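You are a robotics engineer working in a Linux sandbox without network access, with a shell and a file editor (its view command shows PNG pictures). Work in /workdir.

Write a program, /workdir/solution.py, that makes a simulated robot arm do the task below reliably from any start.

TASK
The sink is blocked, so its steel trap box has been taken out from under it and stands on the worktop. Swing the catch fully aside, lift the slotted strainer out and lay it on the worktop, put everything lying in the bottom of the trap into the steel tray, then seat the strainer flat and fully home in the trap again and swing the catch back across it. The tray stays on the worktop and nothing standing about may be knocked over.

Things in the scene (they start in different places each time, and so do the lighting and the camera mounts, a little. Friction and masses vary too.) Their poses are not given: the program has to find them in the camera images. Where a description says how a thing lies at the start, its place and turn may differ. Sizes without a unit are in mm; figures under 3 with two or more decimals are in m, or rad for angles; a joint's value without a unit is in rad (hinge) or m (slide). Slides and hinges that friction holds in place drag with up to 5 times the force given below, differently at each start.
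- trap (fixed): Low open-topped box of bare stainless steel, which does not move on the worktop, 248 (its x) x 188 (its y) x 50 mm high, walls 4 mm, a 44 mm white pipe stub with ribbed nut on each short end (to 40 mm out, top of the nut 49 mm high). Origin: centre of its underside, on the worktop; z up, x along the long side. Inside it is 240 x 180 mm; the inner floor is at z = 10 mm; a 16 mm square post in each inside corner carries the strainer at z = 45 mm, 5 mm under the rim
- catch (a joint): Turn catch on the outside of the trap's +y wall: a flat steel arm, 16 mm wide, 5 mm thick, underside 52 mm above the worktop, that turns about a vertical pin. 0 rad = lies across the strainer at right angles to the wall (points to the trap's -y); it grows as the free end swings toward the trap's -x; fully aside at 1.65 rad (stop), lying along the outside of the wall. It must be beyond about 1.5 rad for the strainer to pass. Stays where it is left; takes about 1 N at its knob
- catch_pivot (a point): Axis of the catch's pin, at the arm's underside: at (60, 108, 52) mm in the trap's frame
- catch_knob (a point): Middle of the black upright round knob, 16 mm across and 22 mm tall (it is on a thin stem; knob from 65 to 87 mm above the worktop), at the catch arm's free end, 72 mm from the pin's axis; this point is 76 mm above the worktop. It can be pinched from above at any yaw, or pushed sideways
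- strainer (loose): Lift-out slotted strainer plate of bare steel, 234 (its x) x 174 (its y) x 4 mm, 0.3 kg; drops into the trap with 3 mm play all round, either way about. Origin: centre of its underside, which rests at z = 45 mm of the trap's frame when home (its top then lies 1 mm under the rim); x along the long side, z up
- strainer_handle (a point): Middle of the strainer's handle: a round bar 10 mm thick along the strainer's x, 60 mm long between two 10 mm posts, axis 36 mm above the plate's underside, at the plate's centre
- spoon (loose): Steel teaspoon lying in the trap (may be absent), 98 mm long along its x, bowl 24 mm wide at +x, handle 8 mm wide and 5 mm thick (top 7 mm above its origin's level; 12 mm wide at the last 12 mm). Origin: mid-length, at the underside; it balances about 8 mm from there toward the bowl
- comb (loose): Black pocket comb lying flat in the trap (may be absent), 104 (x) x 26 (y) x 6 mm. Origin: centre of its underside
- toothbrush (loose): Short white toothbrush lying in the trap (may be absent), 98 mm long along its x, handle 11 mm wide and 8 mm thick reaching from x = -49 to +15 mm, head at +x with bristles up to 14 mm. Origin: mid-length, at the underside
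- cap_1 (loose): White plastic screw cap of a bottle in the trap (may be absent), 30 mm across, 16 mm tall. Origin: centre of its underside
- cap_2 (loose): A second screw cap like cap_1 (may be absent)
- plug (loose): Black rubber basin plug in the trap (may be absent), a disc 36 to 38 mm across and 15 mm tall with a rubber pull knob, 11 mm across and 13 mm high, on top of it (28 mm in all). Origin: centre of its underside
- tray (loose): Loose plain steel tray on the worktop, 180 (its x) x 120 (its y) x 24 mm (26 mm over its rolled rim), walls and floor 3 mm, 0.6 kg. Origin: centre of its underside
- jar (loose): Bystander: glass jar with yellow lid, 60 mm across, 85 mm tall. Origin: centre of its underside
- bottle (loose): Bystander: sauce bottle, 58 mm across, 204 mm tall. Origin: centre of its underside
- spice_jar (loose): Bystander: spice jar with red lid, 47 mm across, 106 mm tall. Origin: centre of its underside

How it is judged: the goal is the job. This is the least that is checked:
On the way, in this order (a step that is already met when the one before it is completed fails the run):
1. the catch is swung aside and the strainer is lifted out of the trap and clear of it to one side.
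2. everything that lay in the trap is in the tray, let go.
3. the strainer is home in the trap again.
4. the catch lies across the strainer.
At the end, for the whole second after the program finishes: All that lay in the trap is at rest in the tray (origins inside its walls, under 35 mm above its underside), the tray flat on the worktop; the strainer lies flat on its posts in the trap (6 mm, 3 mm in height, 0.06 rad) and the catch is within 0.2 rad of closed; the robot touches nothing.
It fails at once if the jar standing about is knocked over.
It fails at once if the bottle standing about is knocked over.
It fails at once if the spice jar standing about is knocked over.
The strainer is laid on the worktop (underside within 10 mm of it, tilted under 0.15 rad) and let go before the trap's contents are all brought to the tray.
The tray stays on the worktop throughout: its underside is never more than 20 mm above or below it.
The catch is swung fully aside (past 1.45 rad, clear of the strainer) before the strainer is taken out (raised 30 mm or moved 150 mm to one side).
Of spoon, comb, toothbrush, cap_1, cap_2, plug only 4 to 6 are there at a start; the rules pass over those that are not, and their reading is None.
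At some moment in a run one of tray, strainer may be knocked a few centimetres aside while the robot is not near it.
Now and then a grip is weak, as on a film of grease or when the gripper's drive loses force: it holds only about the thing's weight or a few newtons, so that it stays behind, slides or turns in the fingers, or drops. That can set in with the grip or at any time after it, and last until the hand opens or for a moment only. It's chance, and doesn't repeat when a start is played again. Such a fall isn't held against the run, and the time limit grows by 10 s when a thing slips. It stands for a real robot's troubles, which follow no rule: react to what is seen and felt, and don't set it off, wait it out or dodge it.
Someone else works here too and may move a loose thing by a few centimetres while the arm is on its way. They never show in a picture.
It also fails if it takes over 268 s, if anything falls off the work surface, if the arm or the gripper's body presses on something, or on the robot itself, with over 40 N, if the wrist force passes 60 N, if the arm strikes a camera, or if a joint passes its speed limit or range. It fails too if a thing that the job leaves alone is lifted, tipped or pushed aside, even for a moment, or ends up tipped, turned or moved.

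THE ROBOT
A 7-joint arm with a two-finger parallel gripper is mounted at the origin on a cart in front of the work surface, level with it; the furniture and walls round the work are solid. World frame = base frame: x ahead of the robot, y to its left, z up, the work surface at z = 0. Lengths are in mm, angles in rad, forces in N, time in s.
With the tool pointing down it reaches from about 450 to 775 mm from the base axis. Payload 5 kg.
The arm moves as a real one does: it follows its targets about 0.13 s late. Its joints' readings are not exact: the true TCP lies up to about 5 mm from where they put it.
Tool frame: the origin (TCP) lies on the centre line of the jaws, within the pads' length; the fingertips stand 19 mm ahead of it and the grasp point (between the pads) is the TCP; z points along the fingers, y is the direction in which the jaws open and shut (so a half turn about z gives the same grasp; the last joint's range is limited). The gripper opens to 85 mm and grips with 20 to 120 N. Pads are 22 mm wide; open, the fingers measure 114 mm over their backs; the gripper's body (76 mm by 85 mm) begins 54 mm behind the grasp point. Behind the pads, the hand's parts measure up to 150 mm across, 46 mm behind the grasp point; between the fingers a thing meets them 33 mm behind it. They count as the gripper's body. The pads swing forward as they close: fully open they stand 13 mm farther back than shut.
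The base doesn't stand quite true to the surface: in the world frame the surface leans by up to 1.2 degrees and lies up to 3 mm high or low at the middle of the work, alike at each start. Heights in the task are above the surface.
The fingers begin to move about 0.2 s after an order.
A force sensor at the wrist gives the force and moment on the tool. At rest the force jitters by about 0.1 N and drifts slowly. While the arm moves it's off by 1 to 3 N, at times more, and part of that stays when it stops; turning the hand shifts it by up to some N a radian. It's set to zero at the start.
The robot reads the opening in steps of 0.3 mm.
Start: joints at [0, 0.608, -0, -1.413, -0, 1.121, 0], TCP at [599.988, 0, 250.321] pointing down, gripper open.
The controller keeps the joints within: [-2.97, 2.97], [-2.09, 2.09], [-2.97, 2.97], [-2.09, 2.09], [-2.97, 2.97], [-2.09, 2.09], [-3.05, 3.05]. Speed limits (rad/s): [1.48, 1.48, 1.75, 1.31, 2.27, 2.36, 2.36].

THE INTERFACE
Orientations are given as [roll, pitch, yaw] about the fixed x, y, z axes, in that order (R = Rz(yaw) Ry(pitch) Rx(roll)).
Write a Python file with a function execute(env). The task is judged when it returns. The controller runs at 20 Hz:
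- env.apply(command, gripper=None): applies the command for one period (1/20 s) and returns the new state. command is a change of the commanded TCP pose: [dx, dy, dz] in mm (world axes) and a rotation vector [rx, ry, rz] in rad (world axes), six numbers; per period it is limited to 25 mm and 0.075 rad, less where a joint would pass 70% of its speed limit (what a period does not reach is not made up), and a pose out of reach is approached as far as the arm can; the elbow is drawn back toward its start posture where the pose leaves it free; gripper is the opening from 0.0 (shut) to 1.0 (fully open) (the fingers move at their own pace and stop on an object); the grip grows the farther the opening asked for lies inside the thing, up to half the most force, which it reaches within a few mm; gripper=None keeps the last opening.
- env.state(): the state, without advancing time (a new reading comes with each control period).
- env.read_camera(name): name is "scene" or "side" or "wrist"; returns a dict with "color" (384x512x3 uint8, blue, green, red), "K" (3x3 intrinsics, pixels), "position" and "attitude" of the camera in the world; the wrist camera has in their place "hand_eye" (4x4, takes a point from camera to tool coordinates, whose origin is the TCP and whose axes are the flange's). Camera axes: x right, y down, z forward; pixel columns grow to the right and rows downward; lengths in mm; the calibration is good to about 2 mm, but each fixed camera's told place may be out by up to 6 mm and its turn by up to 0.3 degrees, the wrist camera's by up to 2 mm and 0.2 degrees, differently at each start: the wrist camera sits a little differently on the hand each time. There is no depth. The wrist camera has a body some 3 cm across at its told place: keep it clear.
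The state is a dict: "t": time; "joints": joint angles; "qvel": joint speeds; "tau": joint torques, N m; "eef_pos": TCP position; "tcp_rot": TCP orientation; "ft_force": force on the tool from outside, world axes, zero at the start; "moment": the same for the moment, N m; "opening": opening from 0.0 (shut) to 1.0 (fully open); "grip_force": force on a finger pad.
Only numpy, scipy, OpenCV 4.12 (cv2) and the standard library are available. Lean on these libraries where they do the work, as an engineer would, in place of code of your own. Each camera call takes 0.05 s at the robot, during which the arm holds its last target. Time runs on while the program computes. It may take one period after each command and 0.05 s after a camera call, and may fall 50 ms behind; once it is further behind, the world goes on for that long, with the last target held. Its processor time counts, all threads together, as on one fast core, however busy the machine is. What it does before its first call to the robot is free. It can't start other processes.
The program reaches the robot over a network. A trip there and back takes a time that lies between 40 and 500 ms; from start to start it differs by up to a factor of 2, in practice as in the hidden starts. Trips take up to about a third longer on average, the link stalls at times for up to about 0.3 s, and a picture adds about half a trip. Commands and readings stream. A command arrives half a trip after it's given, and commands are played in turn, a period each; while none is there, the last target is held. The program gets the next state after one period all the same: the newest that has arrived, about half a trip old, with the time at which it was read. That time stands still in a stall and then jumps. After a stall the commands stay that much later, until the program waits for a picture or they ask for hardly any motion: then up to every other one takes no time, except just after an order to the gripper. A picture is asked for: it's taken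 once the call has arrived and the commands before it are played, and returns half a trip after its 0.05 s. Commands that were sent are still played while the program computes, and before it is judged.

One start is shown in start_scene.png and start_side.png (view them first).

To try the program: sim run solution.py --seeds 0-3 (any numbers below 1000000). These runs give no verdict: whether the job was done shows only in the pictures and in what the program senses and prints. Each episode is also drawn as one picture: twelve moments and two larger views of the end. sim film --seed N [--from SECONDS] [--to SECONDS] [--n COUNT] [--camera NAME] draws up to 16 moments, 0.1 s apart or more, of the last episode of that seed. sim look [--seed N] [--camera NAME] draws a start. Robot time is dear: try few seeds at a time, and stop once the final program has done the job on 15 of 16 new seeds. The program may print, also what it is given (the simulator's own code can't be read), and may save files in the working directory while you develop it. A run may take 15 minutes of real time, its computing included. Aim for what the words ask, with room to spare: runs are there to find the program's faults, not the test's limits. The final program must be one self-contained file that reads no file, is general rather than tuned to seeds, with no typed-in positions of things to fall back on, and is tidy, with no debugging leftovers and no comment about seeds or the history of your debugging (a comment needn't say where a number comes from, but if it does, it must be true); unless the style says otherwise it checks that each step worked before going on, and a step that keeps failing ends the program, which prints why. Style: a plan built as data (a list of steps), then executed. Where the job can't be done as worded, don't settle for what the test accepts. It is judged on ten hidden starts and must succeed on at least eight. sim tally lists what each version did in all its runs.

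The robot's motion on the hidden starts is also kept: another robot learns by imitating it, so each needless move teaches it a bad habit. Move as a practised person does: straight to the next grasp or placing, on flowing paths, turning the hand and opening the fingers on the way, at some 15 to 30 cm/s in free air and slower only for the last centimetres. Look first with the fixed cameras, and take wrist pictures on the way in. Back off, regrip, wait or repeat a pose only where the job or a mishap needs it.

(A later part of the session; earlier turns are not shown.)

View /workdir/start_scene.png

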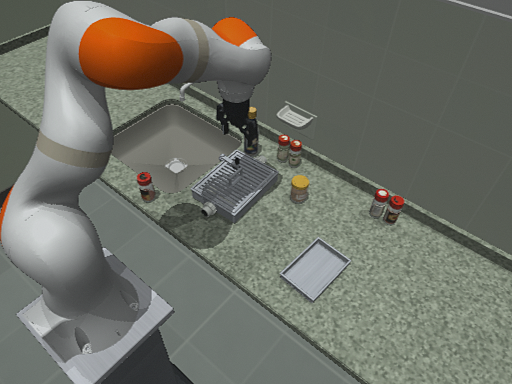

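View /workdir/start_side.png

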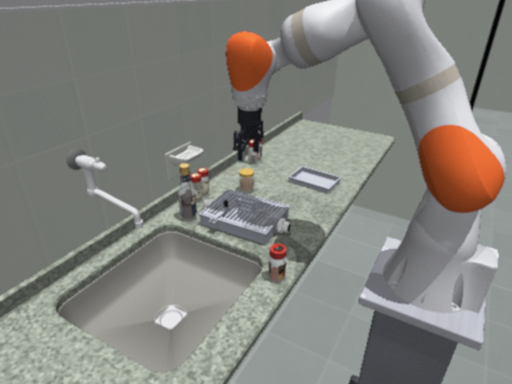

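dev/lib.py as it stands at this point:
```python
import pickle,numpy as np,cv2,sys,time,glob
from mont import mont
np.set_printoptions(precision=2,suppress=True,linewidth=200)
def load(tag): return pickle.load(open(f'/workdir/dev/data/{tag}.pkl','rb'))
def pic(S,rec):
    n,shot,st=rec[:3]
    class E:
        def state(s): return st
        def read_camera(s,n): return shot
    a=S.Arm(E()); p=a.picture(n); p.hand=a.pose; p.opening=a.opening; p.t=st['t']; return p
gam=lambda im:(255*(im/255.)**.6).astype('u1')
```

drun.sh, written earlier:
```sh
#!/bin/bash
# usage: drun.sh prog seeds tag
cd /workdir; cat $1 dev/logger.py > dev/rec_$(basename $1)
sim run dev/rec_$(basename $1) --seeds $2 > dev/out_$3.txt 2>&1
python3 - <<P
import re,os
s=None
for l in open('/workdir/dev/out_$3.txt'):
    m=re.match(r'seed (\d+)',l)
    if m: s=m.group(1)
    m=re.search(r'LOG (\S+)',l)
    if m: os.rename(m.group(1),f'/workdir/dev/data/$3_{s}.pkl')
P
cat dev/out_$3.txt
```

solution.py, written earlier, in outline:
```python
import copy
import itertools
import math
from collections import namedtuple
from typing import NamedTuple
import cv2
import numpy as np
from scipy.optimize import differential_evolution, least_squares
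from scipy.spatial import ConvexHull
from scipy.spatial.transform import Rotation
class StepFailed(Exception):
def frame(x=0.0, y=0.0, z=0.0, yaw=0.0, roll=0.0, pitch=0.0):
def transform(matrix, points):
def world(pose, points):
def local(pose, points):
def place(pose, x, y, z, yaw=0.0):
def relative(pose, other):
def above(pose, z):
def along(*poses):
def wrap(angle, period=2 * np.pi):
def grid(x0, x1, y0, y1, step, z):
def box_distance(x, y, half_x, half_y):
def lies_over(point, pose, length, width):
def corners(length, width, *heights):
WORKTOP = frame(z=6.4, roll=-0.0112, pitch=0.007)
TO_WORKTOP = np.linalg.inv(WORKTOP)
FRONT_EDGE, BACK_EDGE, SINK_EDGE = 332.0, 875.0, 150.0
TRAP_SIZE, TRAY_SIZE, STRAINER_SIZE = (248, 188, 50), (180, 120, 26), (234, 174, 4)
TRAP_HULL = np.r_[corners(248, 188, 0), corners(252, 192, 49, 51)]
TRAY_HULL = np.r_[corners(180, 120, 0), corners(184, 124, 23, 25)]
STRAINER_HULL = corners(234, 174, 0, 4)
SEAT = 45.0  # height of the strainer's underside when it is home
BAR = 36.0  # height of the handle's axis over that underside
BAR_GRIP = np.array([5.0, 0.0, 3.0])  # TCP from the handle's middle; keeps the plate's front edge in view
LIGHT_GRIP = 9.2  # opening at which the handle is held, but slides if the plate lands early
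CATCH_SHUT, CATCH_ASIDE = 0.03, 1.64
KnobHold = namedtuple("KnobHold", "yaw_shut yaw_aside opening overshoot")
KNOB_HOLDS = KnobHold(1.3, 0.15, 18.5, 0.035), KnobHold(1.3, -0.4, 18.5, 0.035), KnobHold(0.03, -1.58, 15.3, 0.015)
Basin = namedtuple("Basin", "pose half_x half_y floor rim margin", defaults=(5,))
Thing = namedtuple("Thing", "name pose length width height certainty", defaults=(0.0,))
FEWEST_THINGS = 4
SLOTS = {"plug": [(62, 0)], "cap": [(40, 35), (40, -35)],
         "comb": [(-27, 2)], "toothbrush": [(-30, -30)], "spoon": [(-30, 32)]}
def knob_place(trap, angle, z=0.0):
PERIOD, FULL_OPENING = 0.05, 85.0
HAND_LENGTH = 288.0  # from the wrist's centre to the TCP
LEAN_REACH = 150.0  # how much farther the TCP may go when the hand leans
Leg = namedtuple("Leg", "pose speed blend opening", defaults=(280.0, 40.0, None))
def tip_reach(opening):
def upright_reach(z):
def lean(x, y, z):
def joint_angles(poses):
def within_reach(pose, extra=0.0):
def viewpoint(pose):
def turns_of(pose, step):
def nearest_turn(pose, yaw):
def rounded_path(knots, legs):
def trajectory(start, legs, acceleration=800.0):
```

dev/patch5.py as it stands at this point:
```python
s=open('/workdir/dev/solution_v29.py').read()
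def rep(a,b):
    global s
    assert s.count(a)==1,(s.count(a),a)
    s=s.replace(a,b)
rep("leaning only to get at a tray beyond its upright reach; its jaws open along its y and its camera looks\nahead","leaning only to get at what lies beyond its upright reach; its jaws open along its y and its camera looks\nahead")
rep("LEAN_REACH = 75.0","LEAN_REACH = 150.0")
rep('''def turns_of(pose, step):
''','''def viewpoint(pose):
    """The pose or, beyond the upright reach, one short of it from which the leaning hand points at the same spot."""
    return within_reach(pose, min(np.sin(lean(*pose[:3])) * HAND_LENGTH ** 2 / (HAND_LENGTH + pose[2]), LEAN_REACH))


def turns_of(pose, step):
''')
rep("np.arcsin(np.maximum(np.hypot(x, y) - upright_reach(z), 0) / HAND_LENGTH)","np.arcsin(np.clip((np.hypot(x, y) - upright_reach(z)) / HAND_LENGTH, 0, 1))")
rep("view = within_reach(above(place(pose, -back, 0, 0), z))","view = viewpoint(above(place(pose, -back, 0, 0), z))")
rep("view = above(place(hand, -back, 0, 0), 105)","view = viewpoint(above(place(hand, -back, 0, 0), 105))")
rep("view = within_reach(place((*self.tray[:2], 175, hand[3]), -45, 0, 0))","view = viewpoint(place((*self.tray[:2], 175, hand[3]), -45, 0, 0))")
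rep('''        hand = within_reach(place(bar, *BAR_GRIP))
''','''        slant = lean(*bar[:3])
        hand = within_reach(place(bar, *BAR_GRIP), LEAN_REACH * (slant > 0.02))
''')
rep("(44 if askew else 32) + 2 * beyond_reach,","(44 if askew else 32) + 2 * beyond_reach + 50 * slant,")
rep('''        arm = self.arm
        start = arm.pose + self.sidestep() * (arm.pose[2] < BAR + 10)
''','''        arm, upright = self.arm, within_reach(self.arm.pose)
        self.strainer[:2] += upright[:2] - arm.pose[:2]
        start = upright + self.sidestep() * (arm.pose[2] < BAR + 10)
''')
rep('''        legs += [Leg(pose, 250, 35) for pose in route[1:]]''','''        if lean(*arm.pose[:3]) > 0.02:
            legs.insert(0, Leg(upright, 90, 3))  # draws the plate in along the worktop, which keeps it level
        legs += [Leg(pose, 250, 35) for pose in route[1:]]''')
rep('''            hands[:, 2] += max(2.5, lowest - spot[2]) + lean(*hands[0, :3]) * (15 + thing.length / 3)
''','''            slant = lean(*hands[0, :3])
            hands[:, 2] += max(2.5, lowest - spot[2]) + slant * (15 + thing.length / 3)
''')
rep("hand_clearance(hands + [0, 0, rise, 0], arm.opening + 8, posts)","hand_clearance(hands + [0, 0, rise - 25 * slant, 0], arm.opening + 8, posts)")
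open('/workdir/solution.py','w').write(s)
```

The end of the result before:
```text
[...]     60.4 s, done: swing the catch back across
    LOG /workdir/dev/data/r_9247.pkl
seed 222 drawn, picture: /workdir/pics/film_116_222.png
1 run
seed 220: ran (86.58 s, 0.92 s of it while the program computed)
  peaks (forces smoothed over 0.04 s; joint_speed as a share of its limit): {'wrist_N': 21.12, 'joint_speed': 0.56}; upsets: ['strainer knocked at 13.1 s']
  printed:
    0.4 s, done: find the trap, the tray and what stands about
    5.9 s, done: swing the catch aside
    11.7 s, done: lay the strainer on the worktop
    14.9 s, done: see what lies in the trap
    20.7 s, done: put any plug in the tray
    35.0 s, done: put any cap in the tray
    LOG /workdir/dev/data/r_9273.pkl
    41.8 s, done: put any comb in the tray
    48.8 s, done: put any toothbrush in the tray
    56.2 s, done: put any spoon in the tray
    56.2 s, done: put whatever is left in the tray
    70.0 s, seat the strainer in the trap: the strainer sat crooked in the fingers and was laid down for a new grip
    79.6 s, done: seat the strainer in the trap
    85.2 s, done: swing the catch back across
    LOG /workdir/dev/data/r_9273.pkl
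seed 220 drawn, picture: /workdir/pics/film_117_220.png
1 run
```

```bash
cd /workdir; python3 - <<'E'
import subprocess,re,cv2,numpy as np,pickle,sys
sys.path.insert(0,'/workdir'); import solution as S
def film(seed,a,b,n,cam):
    o=subprocess.run(f'sim film --seed {seed} --from {a} --to {b} --n {n} --camera {cam}',shell=True,capture_output=True,text=True).stdout
    return cv2.imread(re.search(r'picture: (\S+)',o).group(1))
cv2.imwrite('dev/o.png',np.vstack([film(222,32,47,16,'wrist'),film(222,34.9,45.7,2,'scene')]))
cv2.imwrite('dev/o2.png',film(220,58,65.5,16,'wrist'))
for c,g,s in pickle.load(open('dev/data/u_220.pkl','rb'))['steps'][::3]:
    p=S.transform(S.TO_WORKTOP,s['eef_pos'])
    if 58<s['t']<63: print(round(s['t'],2),p.round(1),round(np.hypot(*p[:2])),np.round(s['ft_force'],1),round(s['opening']*85,1))
for c,g,s in pickle.load(open('dev/data/u_222.pkl','rb'))['steps'][::5]:
    p=S.transform(S.TO_WORKTOP,s['eef_pos'])
    if 33.5<s['t']<35.5 or 44.5<s['t']<46.2: print(round(s['t'],2),p.round(1),round(np.hypot(*p[:2])),np.round(s['ft_force'],1),round(s['opening']*85,1),np.round(s['joints'],2))
E
```

View /workdir/dev/o.png

View /workdir/dev/o2.png

```text
58.04 [ 476.  -656.2  120.8] 811 [ 0.8  0.9 -0.7] 31.9
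58.19 [ 475.8 -673.8  126. ] 825 [-0.9 -0.3  0.4] 31.9
58.34 [ 475.6 -684.8  129.2] 834 [-0.4 -0.3  0.2] 31.9
58.63 [ 475.8 -687.7  129.8] 836 [-0.1  0.3  0.7] 31.9
58.77 [ 477.2 -689.4  123.5] 838 [-0.2  0.3  1.6] 35.5
58.93 [ 482.2 -694.7  100.9] 846 [0.1 0.1 0.7] 40.2
59.08 [ 487.3 -700.1   72.7] 853 [ 0.2 -0.5  0.5] 40.2
59.23 [ 488.6 -701.3   53.8] 855 [-0.1  0.1 -0.9] 40.2
59.38 [ 488.8 -701.7   44.8] 855 [ 0.4  0.2 -0.3] 40.2
59.53 [ 488.8 -701.6   39.6] 855 [-0.  -0.1  0.5] 40.2
59.68 [ 488.8 -701.7   39. ] 855 [-0.  -0.   0.4] 28.1
59.83 [ 488.9 -701.7   39.1] 855 [0.2 0.4 5. ] 7.7
59.98 [ 488.9 -701.7   39.2] 855 [-0.1  0.5  3.2] 7.7
60.13 [ 488.1 -700.7   39.2] 854 [ 1.5 -1.5  1.9] 7.7
60.28 [ 482.8 -693.    39.2] 845 [ 1.4 -1.4  2.3] 7.7
60.43 [ 475.4 -682.4   39.2] 832 [ 0.9 -0.7  1.9] 7.7
60.58 [ 468.3 -672.2   39.3] 819 [ 0.6 -0.   2.2] 7.7
60.73 [ 461.9 -663.    41.1] 808 [ 0.2 -0.5  1.1] 7.7
60.88 [ 460.5 -661.    49.9] 806 [-0.2  0.2 -2.3] 7.7
61.03 [ 460.2 -660.5   68. ] 805 [ 0.3 -0.1 -3.8] 7.7
61.18 [ 460.2 -660.1   94.9] 805 [-0.8 -0.2 -1.3] 7.7
61.33 [ 461.  -652.9  111.3] 799 [-0.5 -0.4 -0.9] 7.7
61.48 [ 462.6 -637.5  116. ] 788 [ 0.1 -0.3 -2.4] 7.7
61.63 [ 464.5 -619.   117.4] 774 [ 0.2 -0.1 -3.1] 7.7
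61.77 [ 466.7 -598.2  118.7] 759 [-0.5 -0.4 -2.9] 7.7
61.93 [ 469.6 -570.9  120.4] 739 [ 0.3 -0.4 -2.2] 7.7
62.08 [ 472.7 -540.8  122.3] 718 [-0.1  0.2 -2.9] 7.7
62.23 [ 476.3 -506.5  124.5] 695 [-0.5 -0.4 -2.9] 7.7
62.38 [ 480.1 -470.   126.8] 672 [-0.5 -0.8 -2.4] 7.7
62.53 [ 483.9 -433.3  129.1] 650 [ 0.3 -0.1 -3.1] 7.7
62.68 [ 487.3 -399.4  131.2] 630 [ 0.7 -1.4 -3.5] 7.7
62.83 [ 491.  -363.8  133.4] 611 [ 0.1 -0.4 -2.6] 7.7
62.98 [ 494.8 -327.2  135.7] 593 [ 0.8  0.4 -1.9] 7.7
33.64 [ 607.8 -595.1  164.4] 851 [0.3 0.6 0.3] 23.4 [-0.73  1.28 -0.22 -0.37  0.2   1.32  0.11]
33.89 [ 625.5 -617.7  141.7] 879 [ 1.  -0.1 -0.2] 23.4 [-0.74  1.32 -0.2  -0.37  0.19  1.19  0.13]
34.14 [ 643.  -640.   119.5] 907 [ 0.2  0.6 -0.1] 23.4 [-0.75  1.36 -0.18 -0.36  0.17  1.06  0.14]
34.39 [ 659.4 -660.8   98.7] 934 [ 0.8  0.6 -0.3] 23.4 [-0.75  1.41 -0.16 -0.34  0.16  0.93  0.15]
34.64 [ 666.1 -669.4   88. ] 944 [0.9 0.1 1.1] 23.4 [-0.76  1.43 -0.15 -0.33  0.15  0.88  0.16]
34.89 [ 666.4 -669.7   71.5] 945 [ 0.5  0.3 -0.4] 23.4 [-0.76  1.46 -0.13 -0.32  0.13  0.86  0.16]
35.3 [ 666.4 -669.7   65.4] 945 [ 0.4 -0.3  0.4] 32.2 [-0.76  1.47 -0.12 -0.32  0.12  0.85  0.17]
44.73 [ 641.5 -613.2  143.1] 887 [0.1 0.5 0.7] 8.6 [-0.76  1.32  0.   -0.37 -0.02  1.16  0.21]
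44.98 [ 665.7 -629.   118.2] 916 [ 0.5  0.5 -0.2] 8.6 [-0.75  1.37  0.   -0.36 -0.02  1.02  0.22]
45.23 [ 687.2 -642.8   95.8] 941 [ 1.  -0.3 -0.7] 8.6 [-0.75  1.42  0.   -0.34 -0.02  0.9   0.22]
45.48 [ 693.  -646.7   84.3] 948 [-0.1  0.2  2.4] 8.6 [-0.75  1.44  0.   -0.33 -0.02  0.86  0.22]
45.73 [ 693.1 -646.7   61.6] 948 [0.2 0.4 0.3] 8.6 [-0.75  1.48 -0.   -0.31 -0.02  0.84  0.22]
46.15 [ 693.1 -646.7   54.6] 948 [0.4 0.3 0.2] 17.4 [-0.75  1.49 -0.   -0.3  -0.02  0.83  0.22]
```

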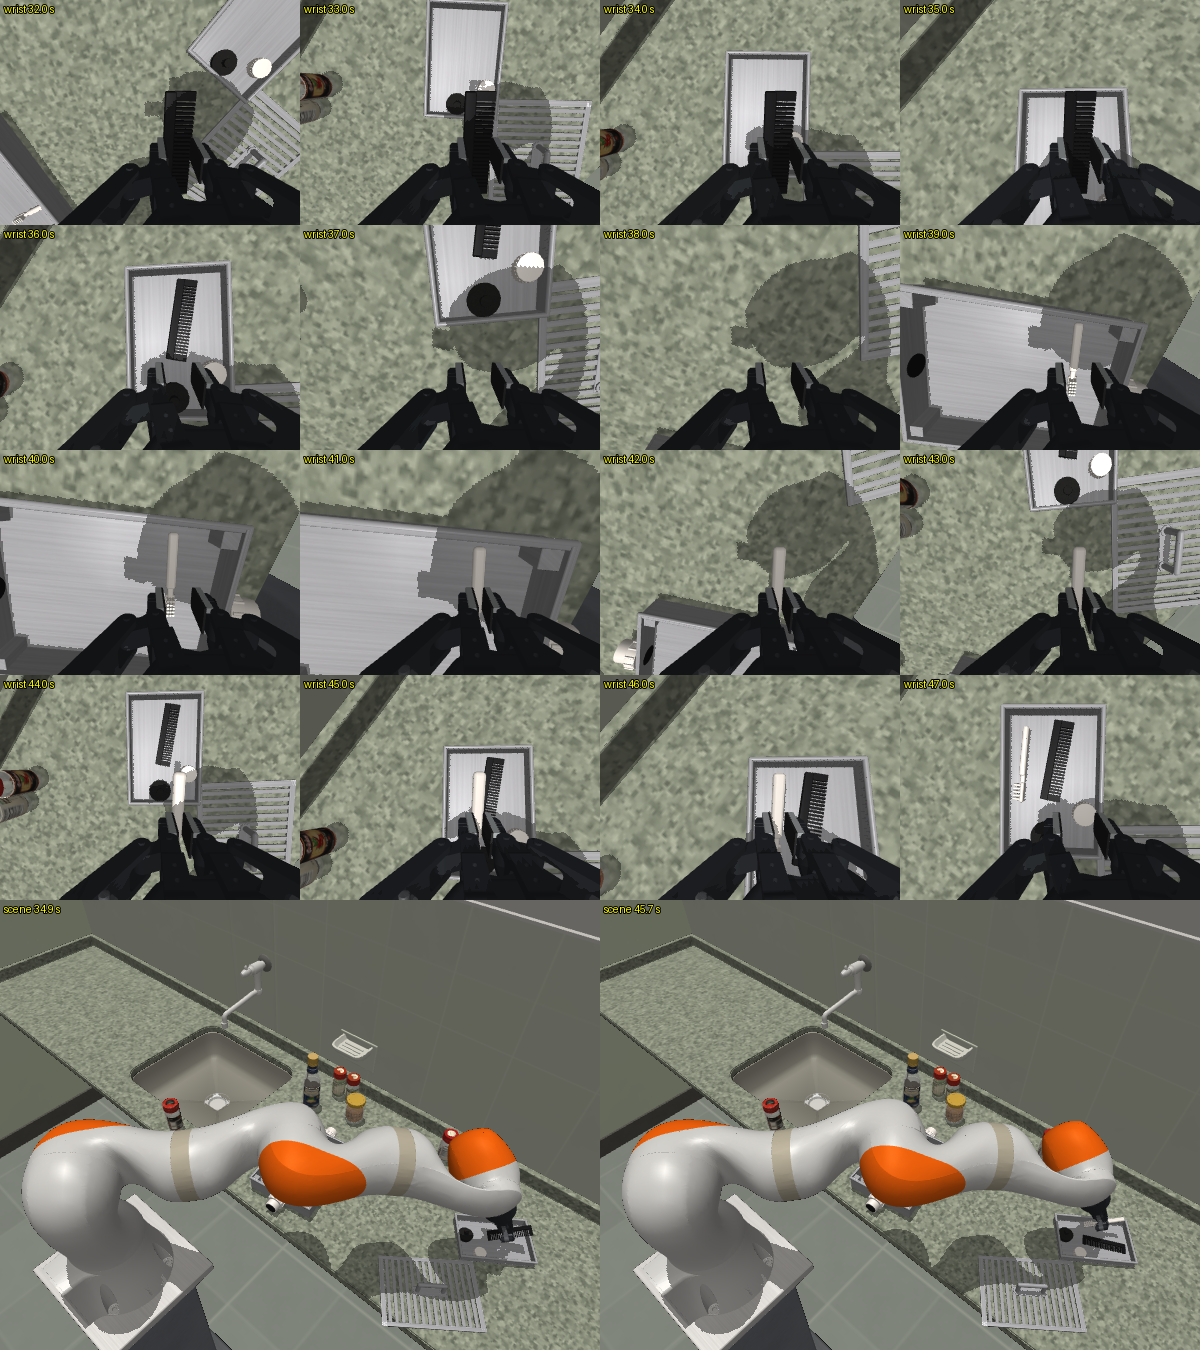

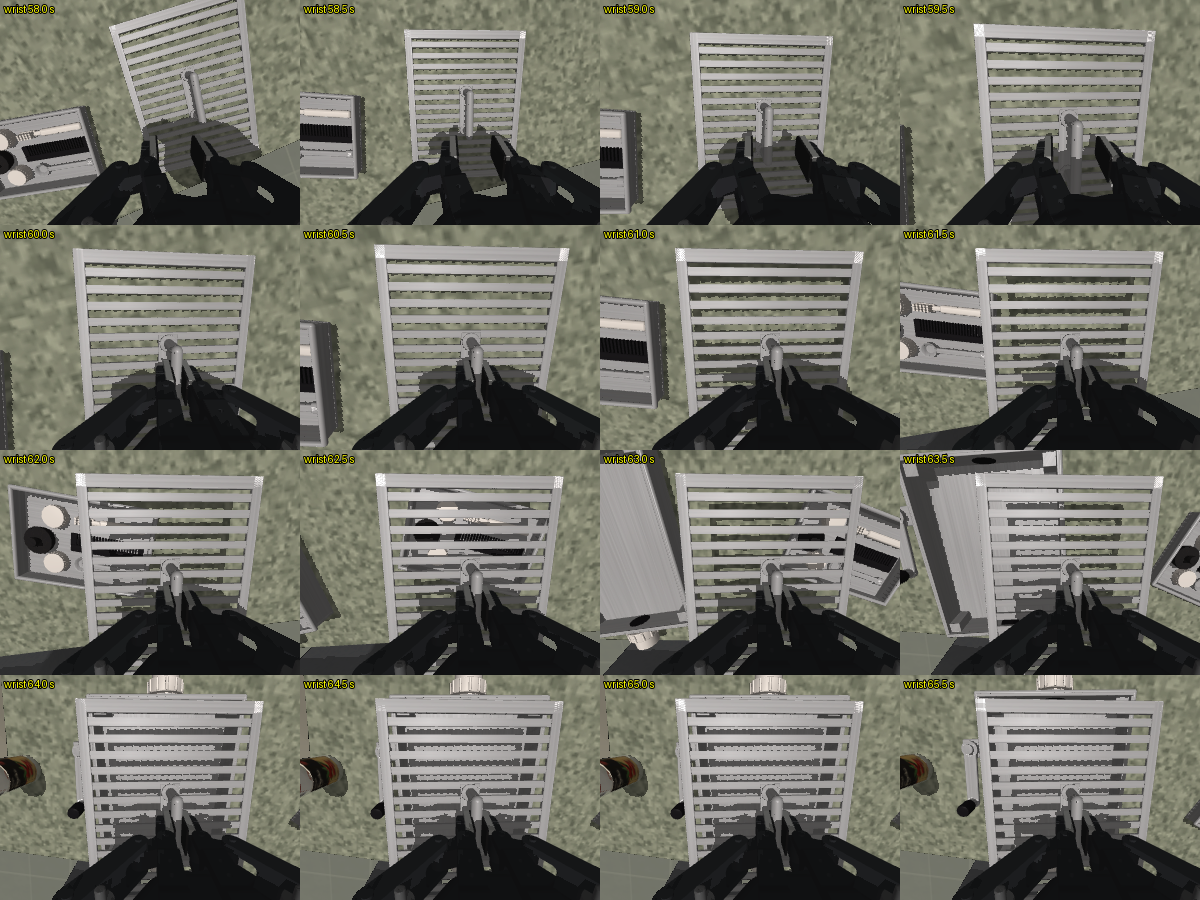

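```bash
cd /workdir; cat > dev/rep2.py <<'E'
import sys; sys.path.insert(0,'/workdir'); sys.path.insert(0,'/workdir/dev')
import solution as S
from lib import *
ims=[]
for tag in sys.argv[1:]:
    d=load(tag); P=d['pics']
    class E:
        i=0
        def state(s): return P[max(s.i-1,0)][2]
        def read_camera(s,n): s.i+=1; return P[s.i-1][1]
    try: job=S.Job(E()); job.survey()
    except Exception as e: continue
    for r in P:
        if r[0]=='wrist' and 7<r[2]['opening']*85<8.3 and r[2]['t']>7:
            p=pic(S,r); p.levels=job.levels['wrist']; p.pose=np.linalg.inv(S.frame(*p.hand))@p.pose
            pose,sup=S.fit_outline(p,np.r_[-S.BAR_GRIP,0,0,0],S.STRAINER_HULL-[0,0,S.BAR],slack=(8,2,8,.01,.1,.1),reaches=(14,6,3))
            if p.hand[2]>140: print(tag,round(p.t,1),int(p.hand[2]),np.round(pose,3).tolist(),round(sup,1))
            if tag=='u_220':
                im=gam(p.color).copy(); cv2.polylines(im,[p.project(S.world(pose,S.corners(234,174,4-S.BAR))).astype(np.int32)],True,(0,0,255),1); ims.append(im)
cv2.imwrite('dev/o.png',np.hstack(ims))
E
python3 dev/rep2.py u_220 u_222 t_216 r_104 r_21 m_14 m_15 m_17 m_18 l_10 l_12 l_23 n_19 o_20 p_21 q_22
```

View /workdir/dev/o.png

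```text
u_220 64.2 149 [-1.927, 4.744, -5.17, 0.002, 0.017, 0.096] 45.6
u_220 77.5 149 [-5.496, 1.625, -4.465, 0.001, 0.001, -0.004] 58.5
u_222 53.1 149 [-4.545, -0.891, -3.118, 0.001, -0.002, -0.003] 57.2
t_216 46.7 149 [-5.142, -0.586, -5.212, 0.0, 0.005, -0.003] 47.8
r_104 55.9 149 [-4.737, 0.503, -3.446, -0.001, 0.002, -0.004] 57.6
r_21 58.0 149 [-4.803, 0.094, -3.549, 0.001, -0.0, -0.003] 43.4
m_14 45.2 149 [-4.719, -0.066, -3.73, 0.001, 0.001, -0.002] 58.1
m_15 45.6 149 [-8.961, 0.15, -2.263, -0.001, 0.028, 0.005] 6.8
m_15 57.8 149 [-4.13, 1.951, -2.727, 0.0, 0.003, 0.001] 57.8
m_17 42.4 149 [-5.032, 0.337, -2.608, 0.001, 0.003, -0.004] 53.9
m_18 44.0 149 [-4.636, 0.043, -3.119, 0.003, -0.0, 0.002] 57.5
l_10 51.5 149 [-4.461, 1.529, -5.111, 0.004, 0.002, -0.002] 58.2
l_12 50.8 149 [-5.22, -0.135, -2.716, -0.001, 0.01, -0.004] 30.8
l_23 57.9 149 [-4.985, -0.079, -1.974, -0.002, 0.002, 0.0] 48.8
o_20 71.7 149 [-4.819, -0.157, -2.89, -0.0, 0.006, -0.0] 56.3
p_21 82.7 149 [-4.232, 0.048, -3.151, -0.0, 0.004, -0.003] 44.9
q_22 54.2 149 [-4.986, 0.333, -4.946, 0.003, -0.001, -0.003] 51.9
```

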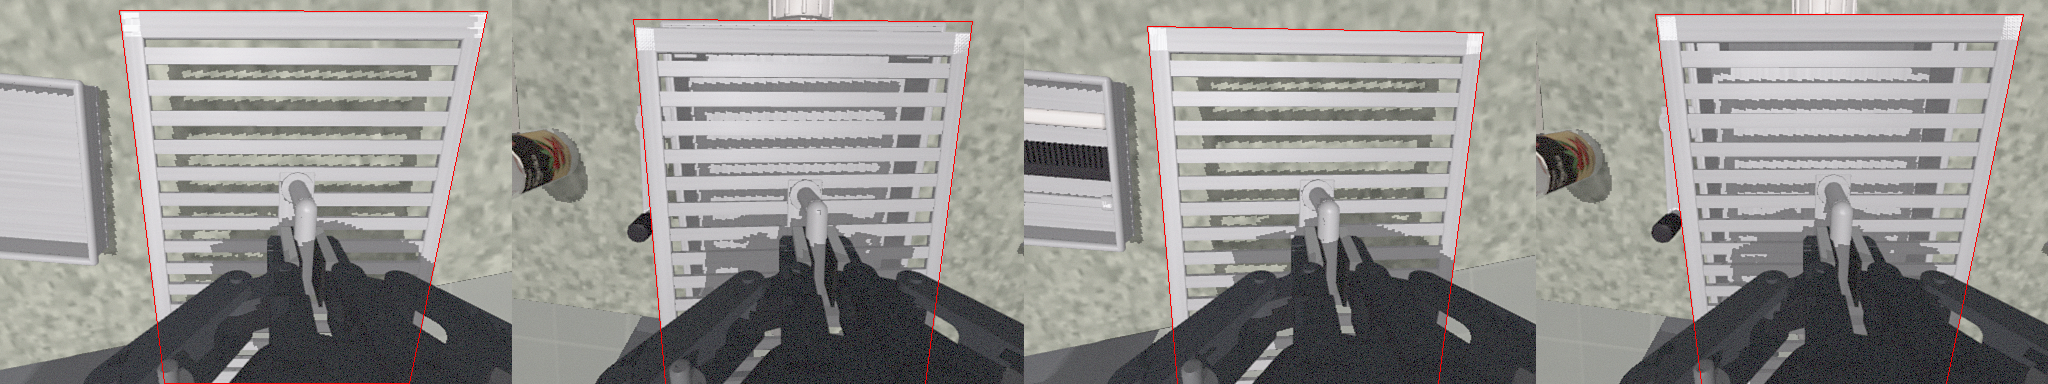

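```bash
cd /workdir; python3 - <<'E'
s=open('dev/patch5.py').read()
a=s.index("rep('''        arm = self.arm\n        start"); b=s.index("rep('''            hands[:, 2]")
s=s[:a]+"""rep('''        arm.ordered = 0
        arm.send(arm.pose)
''','''        if slant > 0.02:
            arm.grip(LIGHT_GRIP)  # drawn in like this, the plate stays flat on the worktop while the hand rights itself
            arm.move(Leg(within_reach(hand), 90))
            self.strainer[:2] += (arm.pose - hand)[:2]
        arm.ordered = 0
        arm.send(arm.pose)
''')
"""+s[b:]
open('dev/patch5.py','w').write(s)
E
python3 dev/patch5.py; awk 'length>120' solution.py; diff dev/solution_v29.py solution.py; dev/drun.sh solution.py 220 u | tail -9; python3 dev/rep2.py u_220
```

```text
5c5
< leaning only to get at a tray beyond its upright reach; its jaws open along its y and its camera looks
---
> leaning only to get at what lies beyond its upright reach; its jaws open along its y and its camera looks
133c133
< LEAN_REACH = 75.0  # how much farther the TCP may go when the hand leans
---
> LEAN_REACH = 150.0  # how much farther the TCP may go when the hand leans
148c148
<     return np.arcsin(np.maximum(np.hypot(x, y) - upright_reach(z), 0) / HAND_LENGTH)
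---
>     return np.arcsin(np.clip((np.hypot(x, y) - upright_reach(z)) / HAND_LENGTH, 0, 1))
167a168,172
> def viewpoint(pose):
>     """The pose or, beyond the upright reach, one short of it from which the leaning hand points at the same spot."""
>     return within_reach(pose, min(np.sin(lean(*pose[:3])) * HAND_LENGTH ** 2 / (HAND_LENGTH + pose[2]), LEAN_REACH))
> 
> 
1063c1068
<         view = within_reach(above(place(pose, -back, 0, 0), z))
---
>         view = viewpoint(above(place(pose, -back, 0, 0), z))
1155c1160,1161
<         hand = within_reach(place(bar, *BAR_GRIP))
---
>         slant = lean(*bar[:3])
>         hand = within_reach(place(bar, *BAR_GRIP), LEAN_REACH * (slant > 0.02))
1158c1164
<         opening = min((44 if askew else 32) + 2 * beyond_reach, FULL_OPENING)
---
>         opening = min((44 if askew else 32) + 2 * beyond_reach + 50 * slant, FULL_OPENING)
1166a1173,1176
>         if slant > 0.02:
>             arm.grip(LIGHT_GRIP)  # drawn in like this, the plate stays flat on the worktop while the hand rights itself
>             arm.move(Leg(within_reach(hand), 90))
>             self.strainer[:2] += (arm.pose - hand)[:2]
1480c1490,1491
<             hands[:, 2] += max(2.5, lowest - spot[2]) + lean(*hands[0, :3]) * (15 + thing.length / 3)
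---
>             slant = lean(*hands[0, :3])
>             hands[:, 2] += max(2.5, lowest - spot[2]) + slant * (15 + thing.length / 3)
1482c1493
<                 room = hand_clearance(hands + [0, 0, rise, 0], arm.opening + 8, posts)
---
>                 room = hand_clearance(hands + [0, 0, rise - 25 * slant, 0], arm.opening + 8, posts)
1507c1518
<         view = above(place(hand, -back, 0, 0), 105)
---
>         view = viewpoint(above(place(hand, -back, 0, 0), 105))
1509c1520
<             view = within_reach(place((*self.tray[:2], 175, hand[3]), -45, 0, 0))
---
>             view = viewpoint(place((*self.tray[:2], 175, hand[3]), -45, 0, 0))
    44.4 s, done: put any comb in the tray
    51.2 s, done: put any toothbrush in the tray
    58.4 s, done: put any spoon in the tray
    58.4 s, done: put whatever is left in the tray
    69.6 s, done: seat the strainer in the trap
    74.9 s, done: swing the catch back across
    LOG /workdir/dev/data/r_9398.pkl
seed 220 drawn, picture: /workdir/pics/film_118_220.png
1 run
u_220 67.4 149 [-5.496, 1.626, -4.268, 0.001, 0.017, 0.022] 57.6
```

```bash
cd /workdir; cat > dev/stress.py <<'E'
import sys; sys.path.insert(0,'/workdir'); sys.path.insert(0,'/workdir/dev')
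import solution as S, collections, multiprocessing as mp
from lib import *
def one(tag):
    d=load(tag); P={}
    for x in d['pics'][:3]: P[x[0]]=x
    class E:
        def state(s): return P['wrist'][2]
        def read_camera(s,n): return P[n][1]
    job=S.Job(E()); job.survey(); job.catch=1.64
    rng=np.random.default_rng(abs(hash(tag))%999); res=collections.Counter(); notes=[]
    tray0=job.tray+np.r_[rng.normal(0,15,2),0,0]; job.tray=tray0; site=job.choose_site()
    def knock(p,size,dist,posts):
        a=rng.uniform(0,2*np.pi); step=np.array([np.cos(a),np.sin(a),0,rng.normal(0,.2)/dist])*2
        for _ in range(int(dist/2)):
            if S.box_clearance(p+step,size,posts)[0]<-1: break
            p=p+step
        return p
    for k in range(16):
        job.strainer=np.r_[site,0,0]; job.stowed=[]
        job.tray=knock(tray0,S.TRAY_SIZE,rng.uniform(65,200),np.r_[job.trap_posts(),job.bystanders])
        if job.tray[0]<S.FRONT_EDGE: res['tray falls']+=1; continue
        if S.box_clearance(job.tray,S.TRAY_SIZE,job.bystanders)[0]<1.5: res['tray hits bystander']+=1
        try:
            for n in ('plug','cap','cap','comb','toothbrush','spoon'):
                t=S.Thing(n,np.zeros(4),*S.LOOKS[n].size); job.held=np.array([0,0,-20-5*(t.length<60),0.]); job.arm.state=dict(job.arm.state,opening=t.width/85)
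                h,p=job.plan_release(t); job.stowed.append(t._replace(pose=S.relative(job.tray,p)))
            res['release ok']+=1
        except S.StepFailed: res['release FAIL']+=1; notes.append((tag,n,job.tray.round(1),round(np.hypot(*job.tray[:2]))))
    job.tray=tray0
    for k in range(12):
        p=knock(site,S.STRAINER_SIZE,rng.uniform(50,120),np.r_[job.trap_posts(),job.bystanders]); job.strainer=np.r_[p,0,0]
        if p[0]<S.FRONT_EDGE: res['strainer falls']+=1; continue
        if S.box_clearance(p,S.STRAINER_SIZE,job.bystanders)[0]<1.5: res['strainer hits bystander']+=1
        if np.hypot(*p[:2])<420: res['strainer too near']+=1
        try: job.plate_route(S.within_reach(S.above(p,39))+job.sidestep(),S.above(job.hand_for_plate(job.trap),150)); res['route ok']+=1
        except S.StepFailed: res['route FAIL']+=1; notes.append((tag,'route',p.round(1)))
    return res,notes
R=mp.Pool(4).map(one,[f'start_{i}' for i in range(24)])
print(sum((r for r,_ in R),collections.Counter()))
for _,n in R:
    for x in n: print(x)
E
python3 dev/stress.py
```

```text
multiprocessing.pool.RemoteTraceback: 
"""
Traceback (most recent call last):
  File "/workdir/dev/stress.py", line 6, in one
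    for x in d['pics'][:3]: P[x[0]]=x
             ~^^^^^^^^
KeyError: 'pics'
"""

The above exception was the direct cause of the following exception:

Traceback (most recent call last):
  File "/workdir/dev/stress.py", line 39, in <module>
    R=mp.Pool(4).map(one,[f'start_{i}' for i in range(24)])
KeyError: 'pics'
```

```bash
cd /workdir; python3 -c "
import pickle;d=pickle.load(open('dev/data/start_0.pkl','rb'));print({k:(type(v),list(v)[:8] if isinstance(v,dict) else '') for k,v in d.items()})"
```

```text
{'state': (<class 'dict'>, ['t', 'joints', 'qvel', 'tau', 'eef_pos', 'tcp_rot', 'ft_force', 'moment']), 'scene': (<class 'dict'>, ['color', 'K', 'position', 'attitude']), 'side': (<class 'dict'>, ['color', 'K', 'position', 'attitude']), 'wrist': (<class 'dict'>, ['color', 'K', 'hand_eye'])}
```

```bash
cd /workdir; sed -i "s/    for x in d\['pics'\]\[:3\]: P\[x\[0\]\]=x/    P={n:(n,d[n],d['state']) for n in ('scene','side','wrist')}/" dev/stress.py; python3 dev/stress.py
```

```text
Counter({'release ok': 381, 'route ok': 288, 'tray hits bystander': 62, 'strainer hits bystander': 3, 'tray falls': 3})
```

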